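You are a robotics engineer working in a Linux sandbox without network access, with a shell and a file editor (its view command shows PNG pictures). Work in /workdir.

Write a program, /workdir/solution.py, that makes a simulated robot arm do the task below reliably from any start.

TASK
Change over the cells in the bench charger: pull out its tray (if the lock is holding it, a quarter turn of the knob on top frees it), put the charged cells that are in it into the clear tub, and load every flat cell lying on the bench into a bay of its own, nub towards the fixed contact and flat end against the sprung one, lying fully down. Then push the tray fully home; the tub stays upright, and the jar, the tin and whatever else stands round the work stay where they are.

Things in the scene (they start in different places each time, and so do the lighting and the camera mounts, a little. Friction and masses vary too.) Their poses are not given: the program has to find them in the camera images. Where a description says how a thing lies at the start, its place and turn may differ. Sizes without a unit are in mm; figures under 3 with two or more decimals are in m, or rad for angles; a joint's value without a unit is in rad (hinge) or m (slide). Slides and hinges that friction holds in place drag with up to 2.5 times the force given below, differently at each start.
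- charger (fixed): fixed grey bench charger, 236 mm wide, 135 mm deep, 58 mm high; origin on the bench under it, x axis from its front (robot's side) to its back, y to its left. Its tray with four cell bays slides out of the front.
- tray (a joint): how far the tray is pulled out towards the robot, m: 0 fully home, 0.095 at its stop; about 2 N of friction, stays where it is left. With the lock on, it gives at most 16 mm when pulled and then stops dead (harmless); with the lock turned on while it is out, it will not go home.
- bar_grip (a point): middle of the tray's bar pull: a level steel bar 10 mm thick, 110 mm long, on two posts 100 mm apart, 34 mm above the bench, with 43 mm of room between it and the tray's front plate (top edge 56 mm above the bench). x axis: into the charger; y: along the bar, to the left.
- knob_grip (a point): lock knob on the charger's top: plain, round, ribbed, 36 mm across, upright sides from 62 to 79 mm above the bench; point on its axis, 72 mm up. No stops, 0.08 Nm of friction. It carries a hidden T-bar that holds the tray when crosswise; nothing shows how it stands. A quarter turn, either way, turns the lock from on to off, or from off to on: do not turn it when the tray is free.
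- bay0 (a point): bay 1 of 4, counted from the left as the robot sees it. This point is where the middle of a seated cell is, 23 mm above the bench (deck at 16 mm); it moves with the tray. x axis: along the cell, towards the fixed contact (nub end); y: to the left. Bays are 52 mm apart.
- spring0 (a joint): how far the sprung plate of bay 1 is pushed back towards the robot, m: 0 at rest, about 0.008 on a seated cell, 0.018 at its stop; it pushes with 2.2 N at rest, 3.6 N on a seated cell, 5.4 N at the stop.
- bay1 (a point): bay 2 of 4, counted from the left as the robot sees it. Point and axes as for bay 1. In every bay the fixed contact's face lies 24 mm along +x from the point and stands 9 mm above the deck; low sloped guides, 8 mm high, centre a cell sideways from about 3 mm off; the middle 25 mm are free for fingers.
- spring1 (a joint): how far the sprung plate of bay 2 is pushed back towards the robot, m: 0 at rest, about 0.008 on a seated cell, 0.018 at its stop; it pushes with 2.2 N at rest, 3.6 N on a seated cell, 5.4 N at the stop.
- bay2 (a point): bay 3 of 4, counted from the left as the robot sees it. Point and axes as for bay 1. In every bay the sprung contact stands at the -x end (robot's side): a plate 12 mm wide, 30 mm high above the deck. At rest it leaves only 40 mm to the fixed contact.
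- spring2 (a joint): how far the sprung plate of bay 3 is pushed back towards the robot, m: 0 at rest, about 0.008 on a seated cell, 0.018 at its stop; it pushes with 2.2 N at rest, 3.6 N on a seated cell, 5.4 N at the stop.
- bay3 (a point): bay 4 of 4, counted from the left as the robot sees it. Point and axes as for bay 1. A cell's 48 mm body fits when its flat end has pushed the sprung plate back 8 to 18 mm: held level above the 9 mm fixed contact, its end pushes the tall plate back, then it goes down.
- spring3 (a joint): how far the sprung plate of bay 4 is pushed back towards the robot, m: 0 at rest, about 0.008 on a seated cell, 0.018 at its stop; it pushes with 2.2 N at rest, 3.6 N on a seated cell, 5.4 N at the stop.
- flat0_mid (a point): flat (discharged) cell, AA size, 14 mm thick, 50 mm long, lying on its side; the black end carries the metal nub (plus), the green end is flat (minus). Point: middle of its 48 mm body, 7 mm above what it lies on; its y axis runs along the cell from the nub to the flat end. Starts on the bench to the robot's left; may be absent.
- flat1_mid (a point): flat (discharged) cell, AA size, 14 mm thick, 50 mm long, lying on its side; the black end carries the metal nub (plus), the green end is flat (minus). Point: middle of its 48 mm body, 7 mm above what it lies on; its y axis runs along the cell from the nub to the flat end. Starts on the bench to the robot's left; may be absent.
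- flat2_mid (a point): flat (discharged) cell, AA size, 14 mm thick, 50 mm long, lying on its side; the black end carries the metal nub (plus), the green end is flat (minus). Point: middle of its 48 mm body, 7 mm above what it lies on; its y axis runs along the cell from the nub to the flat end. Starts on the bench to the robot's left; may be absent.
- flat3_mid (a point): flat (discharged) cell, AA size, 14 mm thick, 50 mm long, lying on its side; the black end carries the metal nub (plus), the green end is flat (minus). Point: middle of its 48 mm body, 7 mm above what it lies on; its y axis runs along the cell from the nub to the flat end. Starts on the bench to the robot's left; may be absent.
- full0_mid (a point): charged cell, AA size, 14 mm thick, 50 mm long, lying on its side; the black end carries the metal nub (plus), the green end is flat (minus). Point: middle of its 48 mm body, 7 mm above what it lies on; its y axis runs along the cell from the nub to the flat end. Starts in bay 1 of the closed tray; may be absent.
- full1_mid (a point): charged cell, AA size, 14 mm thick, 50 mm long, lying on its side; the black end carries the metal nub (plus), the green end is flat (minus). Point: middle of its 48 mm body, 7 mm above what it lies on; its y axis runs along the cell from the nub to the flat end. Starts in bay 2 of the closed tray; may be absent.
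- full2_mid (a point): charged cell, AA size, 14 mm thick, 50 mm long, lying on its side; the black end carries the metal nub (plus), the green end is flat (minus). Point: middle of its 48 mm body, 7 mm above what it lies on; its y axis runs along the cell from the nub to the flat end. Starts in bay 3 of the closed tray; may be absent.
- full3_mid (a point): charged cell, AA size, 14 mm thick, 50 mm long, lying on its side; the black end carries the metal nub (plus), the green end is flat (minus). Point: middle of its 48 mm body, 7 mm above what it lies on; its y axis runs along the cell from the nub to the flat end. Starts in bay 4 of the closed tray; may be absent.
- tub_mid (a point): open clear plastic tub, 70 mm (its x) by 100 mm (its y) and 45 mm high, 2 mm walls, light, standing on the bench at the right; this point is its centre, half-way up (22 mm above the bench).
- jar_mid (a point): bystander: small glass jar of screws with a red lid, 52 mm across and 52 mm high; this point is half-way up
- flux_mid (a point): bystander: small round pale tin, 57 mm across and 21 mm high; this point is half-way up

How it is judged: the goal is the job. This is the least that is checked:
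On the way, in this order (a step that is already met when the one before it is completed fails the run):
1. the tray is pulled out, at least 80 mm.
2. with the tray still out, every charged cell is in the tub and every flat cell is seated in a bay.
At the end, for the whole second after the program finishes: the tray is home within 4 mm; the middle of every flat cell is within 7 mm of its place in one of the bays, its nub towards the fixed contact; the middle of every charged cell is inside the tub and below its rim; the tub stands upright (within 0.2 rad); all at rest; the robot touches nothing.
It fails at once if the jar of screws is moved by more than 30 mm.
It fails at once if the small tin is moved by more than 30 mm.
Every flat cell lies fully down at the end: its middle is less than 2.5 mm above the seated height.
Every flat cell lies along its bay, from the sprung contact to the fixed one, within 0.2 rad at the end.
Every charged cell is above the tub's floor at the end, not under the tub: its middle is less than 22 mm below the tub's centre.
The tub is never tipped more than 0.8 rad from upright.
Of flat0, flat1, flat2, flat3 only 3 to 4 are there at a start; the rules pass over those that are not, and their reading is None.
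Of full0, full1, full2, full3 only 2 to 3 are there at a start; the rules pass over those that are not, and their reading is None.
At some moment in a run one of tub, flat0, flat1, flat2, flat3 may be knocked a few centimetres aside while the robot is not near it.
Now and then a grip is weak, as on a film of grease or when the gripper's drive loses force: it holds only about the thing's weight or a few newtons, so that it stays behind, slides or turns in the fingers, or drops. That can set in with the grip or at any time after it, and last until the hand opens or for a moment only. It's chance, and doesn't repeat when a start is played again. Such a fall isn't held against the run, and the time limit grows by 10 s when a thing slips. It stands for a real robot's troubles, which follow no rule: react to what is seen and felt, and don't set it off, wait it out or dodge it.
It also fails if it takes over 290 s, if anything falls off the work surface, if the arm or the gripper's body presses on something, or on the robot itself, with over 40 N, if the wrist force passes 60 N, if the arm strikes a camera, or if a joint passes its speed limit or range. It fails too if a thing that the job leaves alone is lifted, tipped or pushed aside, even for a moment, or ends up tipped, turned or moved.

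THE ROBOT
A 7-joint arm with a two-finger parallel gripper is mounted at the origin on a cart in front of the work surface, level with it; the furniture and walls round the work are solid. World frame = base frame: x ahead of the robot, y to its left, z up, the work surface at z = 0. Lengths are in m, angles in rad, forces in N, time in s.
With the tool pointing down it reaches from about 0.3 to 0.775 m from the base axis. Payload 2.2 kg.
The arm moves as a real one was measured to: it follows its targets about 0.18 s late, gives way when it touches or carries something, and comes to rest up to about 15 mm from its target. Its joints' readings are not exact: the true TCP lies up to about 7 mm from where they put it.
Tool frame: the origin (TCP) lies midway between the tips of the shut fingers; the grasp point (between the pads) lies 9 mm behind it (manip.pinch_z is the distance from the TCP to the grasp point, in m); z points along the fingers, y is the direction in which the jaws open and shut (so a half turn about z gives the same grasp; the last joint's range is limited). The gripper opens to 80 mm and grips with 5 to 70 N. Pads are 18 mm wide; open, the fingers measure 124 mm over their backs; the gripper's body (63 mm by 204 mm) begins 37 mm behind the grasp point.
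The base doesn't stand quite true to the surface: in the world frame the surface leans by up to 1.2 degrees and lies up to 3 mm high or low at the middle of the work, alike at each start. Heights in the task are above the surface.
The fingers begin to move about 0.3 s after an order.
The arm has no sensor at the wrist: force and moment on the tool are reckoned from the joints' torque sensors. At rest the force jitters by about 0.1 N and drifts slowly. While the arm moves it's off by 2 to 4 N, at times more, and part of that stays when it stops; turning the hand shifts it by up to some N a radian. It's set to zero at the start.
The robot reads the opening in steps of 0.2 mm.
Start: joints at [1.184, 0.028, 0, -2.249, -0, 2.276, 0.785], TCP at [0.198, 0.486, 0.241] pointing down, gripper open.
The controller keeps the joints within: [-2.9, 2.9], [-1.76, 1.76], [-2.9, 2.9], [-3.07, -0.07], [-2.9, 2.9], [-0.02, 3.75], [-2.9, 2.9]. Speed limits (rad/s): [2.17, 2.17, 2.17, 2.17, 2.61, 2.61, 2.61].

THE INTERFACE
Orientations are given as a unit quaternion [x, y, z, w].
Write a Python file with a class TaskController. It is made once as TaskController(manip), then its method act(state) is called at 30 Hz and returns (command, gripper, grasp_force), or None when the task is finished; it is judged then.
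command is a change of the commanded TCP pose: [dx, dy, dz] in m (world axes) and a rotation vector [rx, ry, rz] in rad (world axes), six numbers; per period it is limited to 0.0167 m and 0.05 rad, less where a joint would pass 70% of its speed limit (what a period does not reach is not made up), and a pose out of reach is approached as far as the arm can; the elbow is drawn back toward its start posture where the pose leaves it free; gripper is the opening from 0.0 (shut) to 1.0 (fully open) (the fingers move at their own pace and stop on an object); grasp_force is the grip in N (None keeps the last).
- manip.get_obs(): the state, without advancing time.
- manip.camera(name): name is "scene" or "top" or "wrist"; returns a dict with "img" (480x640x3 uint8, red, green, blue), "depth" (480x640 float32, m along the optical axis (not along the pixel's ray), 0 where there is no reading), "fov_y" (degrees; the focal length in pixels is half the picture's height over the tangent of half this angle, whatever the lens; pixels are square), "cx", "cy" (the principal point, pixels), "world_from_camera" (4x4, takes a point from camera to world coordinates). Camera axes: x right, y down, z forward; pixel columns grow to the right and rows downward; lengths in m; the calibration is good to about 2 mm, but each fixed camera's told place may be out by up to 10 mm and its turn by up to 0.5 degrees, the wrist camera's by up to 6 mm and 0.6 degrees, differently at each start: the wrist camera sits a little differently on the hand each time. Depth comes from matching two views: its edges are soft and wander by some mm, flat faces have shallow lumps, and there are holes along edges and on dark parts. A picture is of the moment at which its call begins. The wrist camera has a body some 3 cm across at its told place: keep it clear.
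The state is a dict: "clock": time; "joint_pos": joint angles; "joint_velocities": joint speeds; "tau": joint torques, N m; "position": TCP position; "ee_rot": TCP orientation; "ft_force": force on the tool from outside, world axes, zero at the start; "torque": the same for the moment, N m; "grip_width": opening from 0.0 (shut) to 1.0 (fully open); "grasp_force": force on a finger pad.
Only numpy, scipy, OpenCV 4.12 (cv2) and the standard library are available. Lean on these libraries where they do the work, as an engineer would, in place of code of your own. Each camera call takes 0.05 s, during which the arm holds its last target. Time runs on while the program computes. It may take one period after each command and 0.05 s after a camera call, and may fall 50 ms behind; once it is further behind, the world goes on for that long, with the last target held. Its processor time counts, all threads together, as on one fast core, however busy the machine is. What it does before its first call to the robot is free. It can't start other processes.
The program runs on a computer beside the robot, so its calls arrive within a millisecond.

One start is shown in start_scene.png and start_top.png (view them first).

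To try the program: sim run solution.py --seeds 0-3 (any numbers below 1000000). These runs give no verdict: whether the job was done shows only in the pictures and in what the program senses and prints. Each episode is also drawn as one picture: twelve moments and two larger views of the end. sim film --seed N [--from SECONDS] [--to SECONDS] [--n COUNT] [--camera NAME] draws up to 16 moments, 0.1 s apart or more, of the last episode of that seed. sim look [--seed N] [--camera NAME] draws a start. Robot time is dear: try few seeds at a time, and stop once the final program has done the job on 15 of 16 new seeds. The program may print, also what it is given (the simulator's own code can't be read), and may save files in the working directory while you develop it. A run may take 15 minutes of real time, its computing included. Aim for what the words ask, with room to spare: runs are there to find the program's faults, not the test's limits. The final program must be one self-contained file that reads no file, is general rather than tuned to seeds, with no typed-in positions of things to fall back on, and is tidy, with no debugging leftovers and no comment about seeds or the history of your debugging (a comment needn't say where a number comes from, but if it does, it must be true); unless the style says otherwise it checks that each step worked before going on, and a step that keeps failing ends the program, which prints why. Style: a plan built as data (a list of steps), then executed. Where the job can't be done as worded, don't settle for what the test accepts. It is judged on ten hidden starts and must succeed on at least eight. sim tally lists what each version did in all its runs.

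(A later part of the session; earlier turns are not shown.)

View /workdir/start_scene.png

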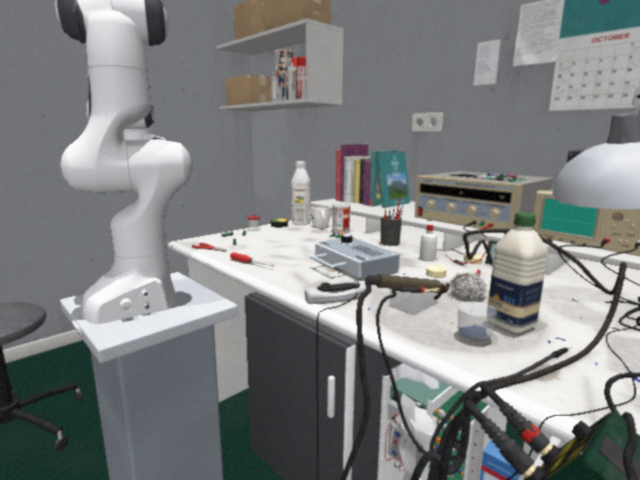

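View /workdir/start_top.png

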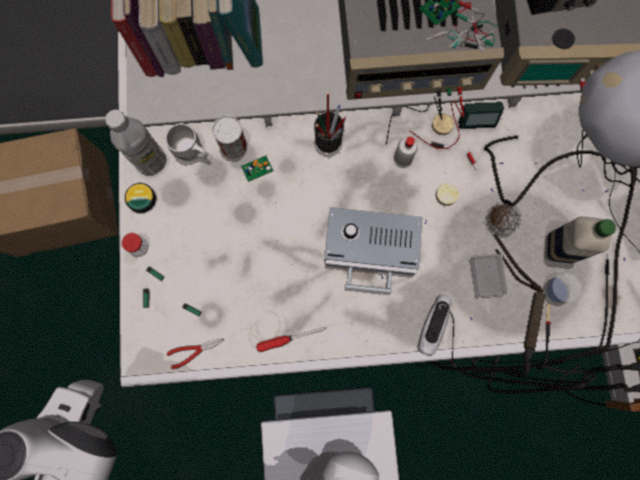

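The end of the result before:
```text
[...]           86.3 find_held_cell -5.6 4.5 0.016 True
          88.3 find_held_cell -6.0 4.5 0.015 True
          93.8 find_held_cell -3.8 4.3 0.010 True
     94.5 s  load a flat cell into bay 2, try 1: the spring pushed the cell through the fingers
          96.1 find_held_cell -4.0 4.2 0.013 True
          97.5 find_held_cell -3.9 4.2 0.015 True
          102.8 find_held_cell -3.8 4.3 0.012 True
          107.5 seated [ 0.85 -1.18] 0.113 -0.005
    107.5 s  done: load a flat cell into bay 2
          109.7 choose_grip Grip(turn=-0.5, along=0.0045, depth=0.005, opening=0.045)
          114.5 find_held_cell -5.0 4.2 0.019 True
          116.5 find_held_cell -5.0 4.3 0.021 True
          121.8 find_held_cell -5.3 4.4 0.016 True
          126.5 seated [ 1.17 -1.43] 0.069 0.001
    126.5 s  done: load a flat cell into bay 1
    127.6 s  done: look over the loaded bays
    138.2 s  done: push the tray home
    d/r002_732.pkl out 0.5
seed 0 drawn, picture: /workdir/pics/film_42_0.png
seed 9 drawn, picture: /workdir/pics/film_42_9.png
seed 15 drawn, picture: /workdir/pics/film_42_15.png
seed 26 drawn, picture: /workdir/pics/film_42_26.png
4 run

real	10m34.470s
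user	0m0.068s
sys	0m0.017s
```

```bash
cd /workdir; cat > ends.py <<'E'
import cv2,sys,numpy as np
ims=[]
for f in sys.argv[1:]:
    im=cv2.imread(f)[675:].copy();cv2.putText(im,f[10:],(5,40),0,.8,(0,0,255),2);ims.append(cv2.resize(im,None,fx=.8,fy=.8,interpolation=cv2.INTER_AREA))
if len(ims)%2: ims.append(ims[0]*0)
cv2.imwrite('a.png',np.vstack([np.hstack(ims[i:i+2]) for i in range(0,len(ims),2)]))
E
python3 ends.py pics/film_42_*; (grep -v 'NOTE(' lib.py; cat <<'E'
class TaskController:
    def __init__(s,m): s.m=m
    def act(s,st):
        j=Changeover(s.m,st); print(len(j.flats),[p.name for p in make_plan(j) if 'clear' in p.name])
E
) > plan_only.py; sim run plan_only.py --seeds 4-11 | grep -v peaks; sim tally | tail -5
```

View /workdir/a.png

```text
seed 4: ran (1.48 s, 0.08 s of it while the program computed)
  printed:
    4 []
seed 5: ran (1.4 s)
  printed:
    3 []
seed 6: ran (1.4 s)
  printed:
    4 ['move the tub clear of the tray']
seed 7: ran (1.4 s)
  printed:
    3 ['move the tub clear of the tray']
seed 8: ran (1.4 s)
  printed:
    4 ['move flat cell 1 clear of the charger']
seed 9: ran (1.4 s)
  printed:
    4 []
seed 10: ran (1.4 s)
  printed:
    3 []
seed 11: ran (1.4 s)
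  printed:
    3 ['move the tub clear of the tray']
8 run
version 5, dev.py: 1 runs, on seeds 1; peak wrist force 22 N, highest fall 13 mm, largest shift of a thing to be left alone 0 mm
version 6, tm.py: 1 runs, on seeds 1; peak wrist force 0 N, highest fall 0 mm, largest shift of a thing to be left alone 0 mm
version 7, dev.py: 4 runs, on seeds 0,9,15,26; peak wrist force 24 N, highest fall 32 mm, largest shift of a thing to be left alone 0 mm
version 8, plan_only.py: 8 runs, on seeds 4-11; peak wrist force 0 N, highest fall 0 mm, largest shift of a thing to be left alone 0 mm
The program as it stands hasn't run.
```

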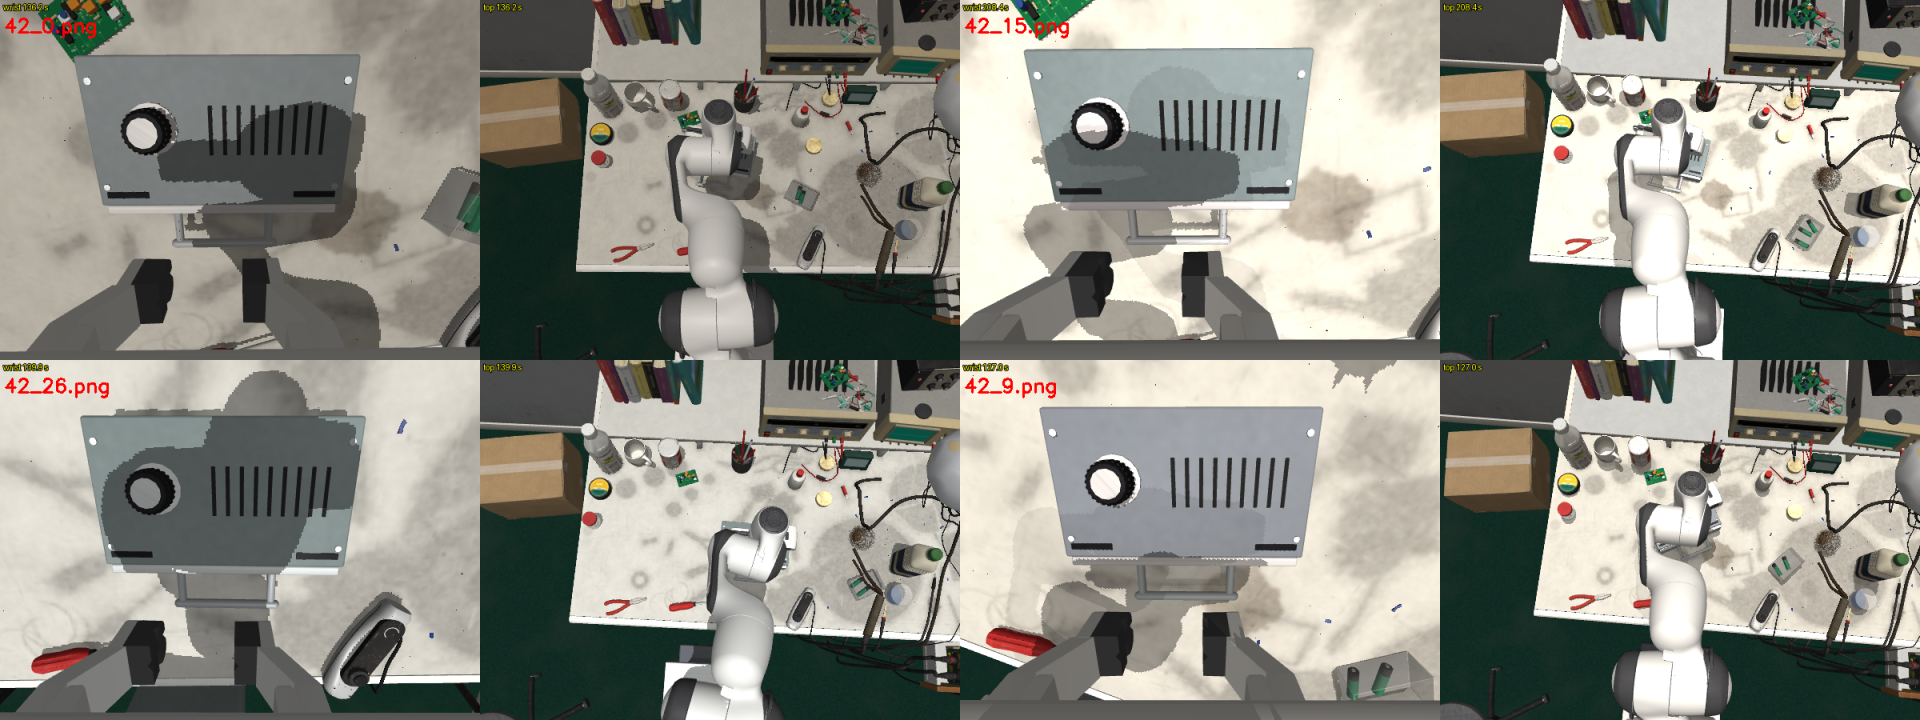

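```bash
cd /workdir; cat > k_tail.py <<'E'

def make_plan(job):
    a=job.arm
    def turn(t,pics=False):
        a.opening=.058
        yield from job.travel(Frame(job.knob,np.pi/4)); yield from job.descend(job.bench_z(job.knob)+KNOB_GRIP_HEIGHT); yield from a.fingers(0,40)
        job.look(); yield from a.move(yaw=a.goal[3]-t); yield from a.settle(.002,.8); job.look()
        yield from a.fingers(.058); yield from a.move(z=CRUISE)
    def go():
        for t in (35,15,15):
            yield from turn(np.radians(t))
            yield from job.grip_bar(); d=yield from job.slide_tray(-.03); print(t,d,job.tray_out)
            d=yield from job.slide_tray(max(job.tray_out,.001)); print(' back',d,job.tray_out); yield from job.release_bar()
    return [Step('m',job.measure_charger),Step('k',go,tries=1)]
E
cat lib.py dev_tail.py k_tail.py > knob.py; sim run knob.py --seeds 1; sim run dev.py --seeds 6,8,11 | grep -v -e find_held -e ' 0.0 choose'
```

```text
seed 1: ran (55.03 s, 0.05 s of it while the program computed)
  peaks (forces smoothed over 0.04 s; joint_speed as a share of its limit): {'wrist_N': 19.43, 'joint_speed': 0.53}
  printed:
      2.5 s  done: m
    35 False 0.07659309790653905
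     back True -7.496073084548027e-06
    15 False 0.0759159237091702
     back True -8.939032827912086e-05
    15 False 0.0754995996822117
     back True -0.00018401949329582834
     53.7 s  done: k
    d/r004_929.pkl out -0.2
seed 1 drawn, picture: /workdir/pics/film_51_1.png
1 run
seed 6: ran (75.16 s, 0.16 s of it while the program computed)
  peaks (forces smoothed over 0.04 s; joint_speed as a share of its limit): {'wrist_N': 18.33, 'joint_speed': 0.59}
  printed:
      3.1 s  done: measure the charger
          4.6 tub shift [ 15.53 -57.96]
     12.3 s  done: move the tub clear of the tray
     22.8 s  done: pull the tray out
          35.5 tub green 0.0
     35.5 s  move the charged cell from bay 4 to the tub, try 1: the cell is not seen in the tub
          48.3 tub green 0.0
     48.3 s  move the charged cell from bay 4 to the tub, try 2: the cell is not seen in the tub
          60.8 tub green 0.0
     60.8 s  move the charged cell from bay 4 to the tub, try 3: the cell is not seen in the tub
          73.2 tub green 0.0
     73.2 s  move the charged cell from bay 4 to the tub, try 4: the cell is not seen in the tub
    giving up: 'move the charged cell from bay 4 to the tub' failed 4 times
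    d/r005_950.pkl out 95.1
seed 8: ran (172.66 s, 0.28 s of it while the program computed)
  peaks (forces smoothed over 0.04 s; joint_speed as a share of its limit): {'wrist_N': 17.42, 'joint_speed': 0.51}
  printed:
          2.5 choose_grip Grip(turn=1.5707963267948966, along=0, depth=0.005, opening=0.068)
          4.8 choose_grip Grip(turn=1.5707963267948966, along=0, depth=0.005, opening=0.068)
     14.4 s  done: move flat cell 1 clear of the charger
     16.8 s  done: measure the charger
     27.4 s  done: pull the tray out
          36.2 release 0.036 [0. 0.] -1.571
          40.2 tub green 0.852
     40.2 s  done: move the charged cell from bay 4 to the tub
          49.4 release 0.036 [0. 0.] -1.571
          53.4 tub green 1.784
     53.4 s  done: move the charged cell from bay 2 to the tub
          63.1 release 0.04 [-0.02 -0.  ] -1.571
          67.2 tub green 2.628
     67.2 s  done: move the charged cell from bay 1 to the tub
          70.2 choose_grip Grip(turn=0, along=0.0045, depth=0.005, opening=0.03)
          86.5 seated [ 0.91 -0.11] 0.254 -0.001
     86.5 s  done: load a flat cell into bay 4
          88.4 choose_grip Grip(turn=0, along=0.0045, depth=0.005, opening=0.03)
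          90.3 choose_grip Grip(turn=-0.25, along=0.0045, depth=0.005, opening=0.038)
          106.5 seated [ 0.79 -0.96] 0.041 -0.009
    106.5 s  done: load a flat cell into bay 3
          108.6 choose_grip Grip(turn=1.5707963267948966, along=0, depth=0.005, opening=0.068)
          110.9 choose_grip Grip(turn=1.5707963267948966, along=0, depth=0.005, opening=0.068)
          120.3 choose_grip Grip(turn=0, along=0.0045, depth=0.005, opening=0.03)
          122.6 choose_grip Grip(turn=0, along=0.0045, depth=0.005, opening=0.03)
          138.6 seated [ 0.83 -0.47] 0.124 0.01
    138.6 s  done: load a flat cell into bay 2
          141.2 choose_grip Grip(turn=0, along=0.0045, depth=0.005, opening=0.03)
          159.6 seated [ 0.78 -0.87] 0.223 -0.002
    159.6 s  done: load a flat cell into bay 1
    160.5 s  done: look over the loaded bays
    171.0 s  done: push the tray home
    d/r007_951.pkl out -0.1
seed 11: ran (72.19 s, 0.16 s of it while the program computed)
  peaks (forces smoothed over 0.04 s; joint_speed as a share of its limit): {'wrist_N': 23.1, 'joint_speed': 0.57}
  printed:
      2.8 s  done: measure the charger
          4.2 tub shift [-67.61  18.12]
     11.9 s  done: move the tub clear of the tray
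     23.9 s  done: pull the tray out
          35.2 tub green 0.0
     35.2 s  move the charged cell from bay 3 to the tub, try 1: the cell is not seen in the tub
          46.9 tub green 0.0
     46.9 s  move the charged cell from bay 3 to the tub, try 2: the cell is not seen in the tub
          58.6 tub green 0.0
     58.6 s  move the charged cell from bay 3 to the tub, try 3: the cell is not seen in the tub
          70.3 tub green 0.0
     70.3 s  move the charged cell from bay 3 to the tub, try 4: the cell is not seen in the tub
    giving up: 'move the charged cell from bay 3 to the tub' failed 4 times
    d/r006_954.pkl out 95.3
seed 6 drawn, picture: /workdir/pics/film_54_6.png
seed 8 drawn, picture: /workdir/pics/film_54_8.png
seed 11 drawn, picture: /workdir/pics/film_54_11.png
3 run
```

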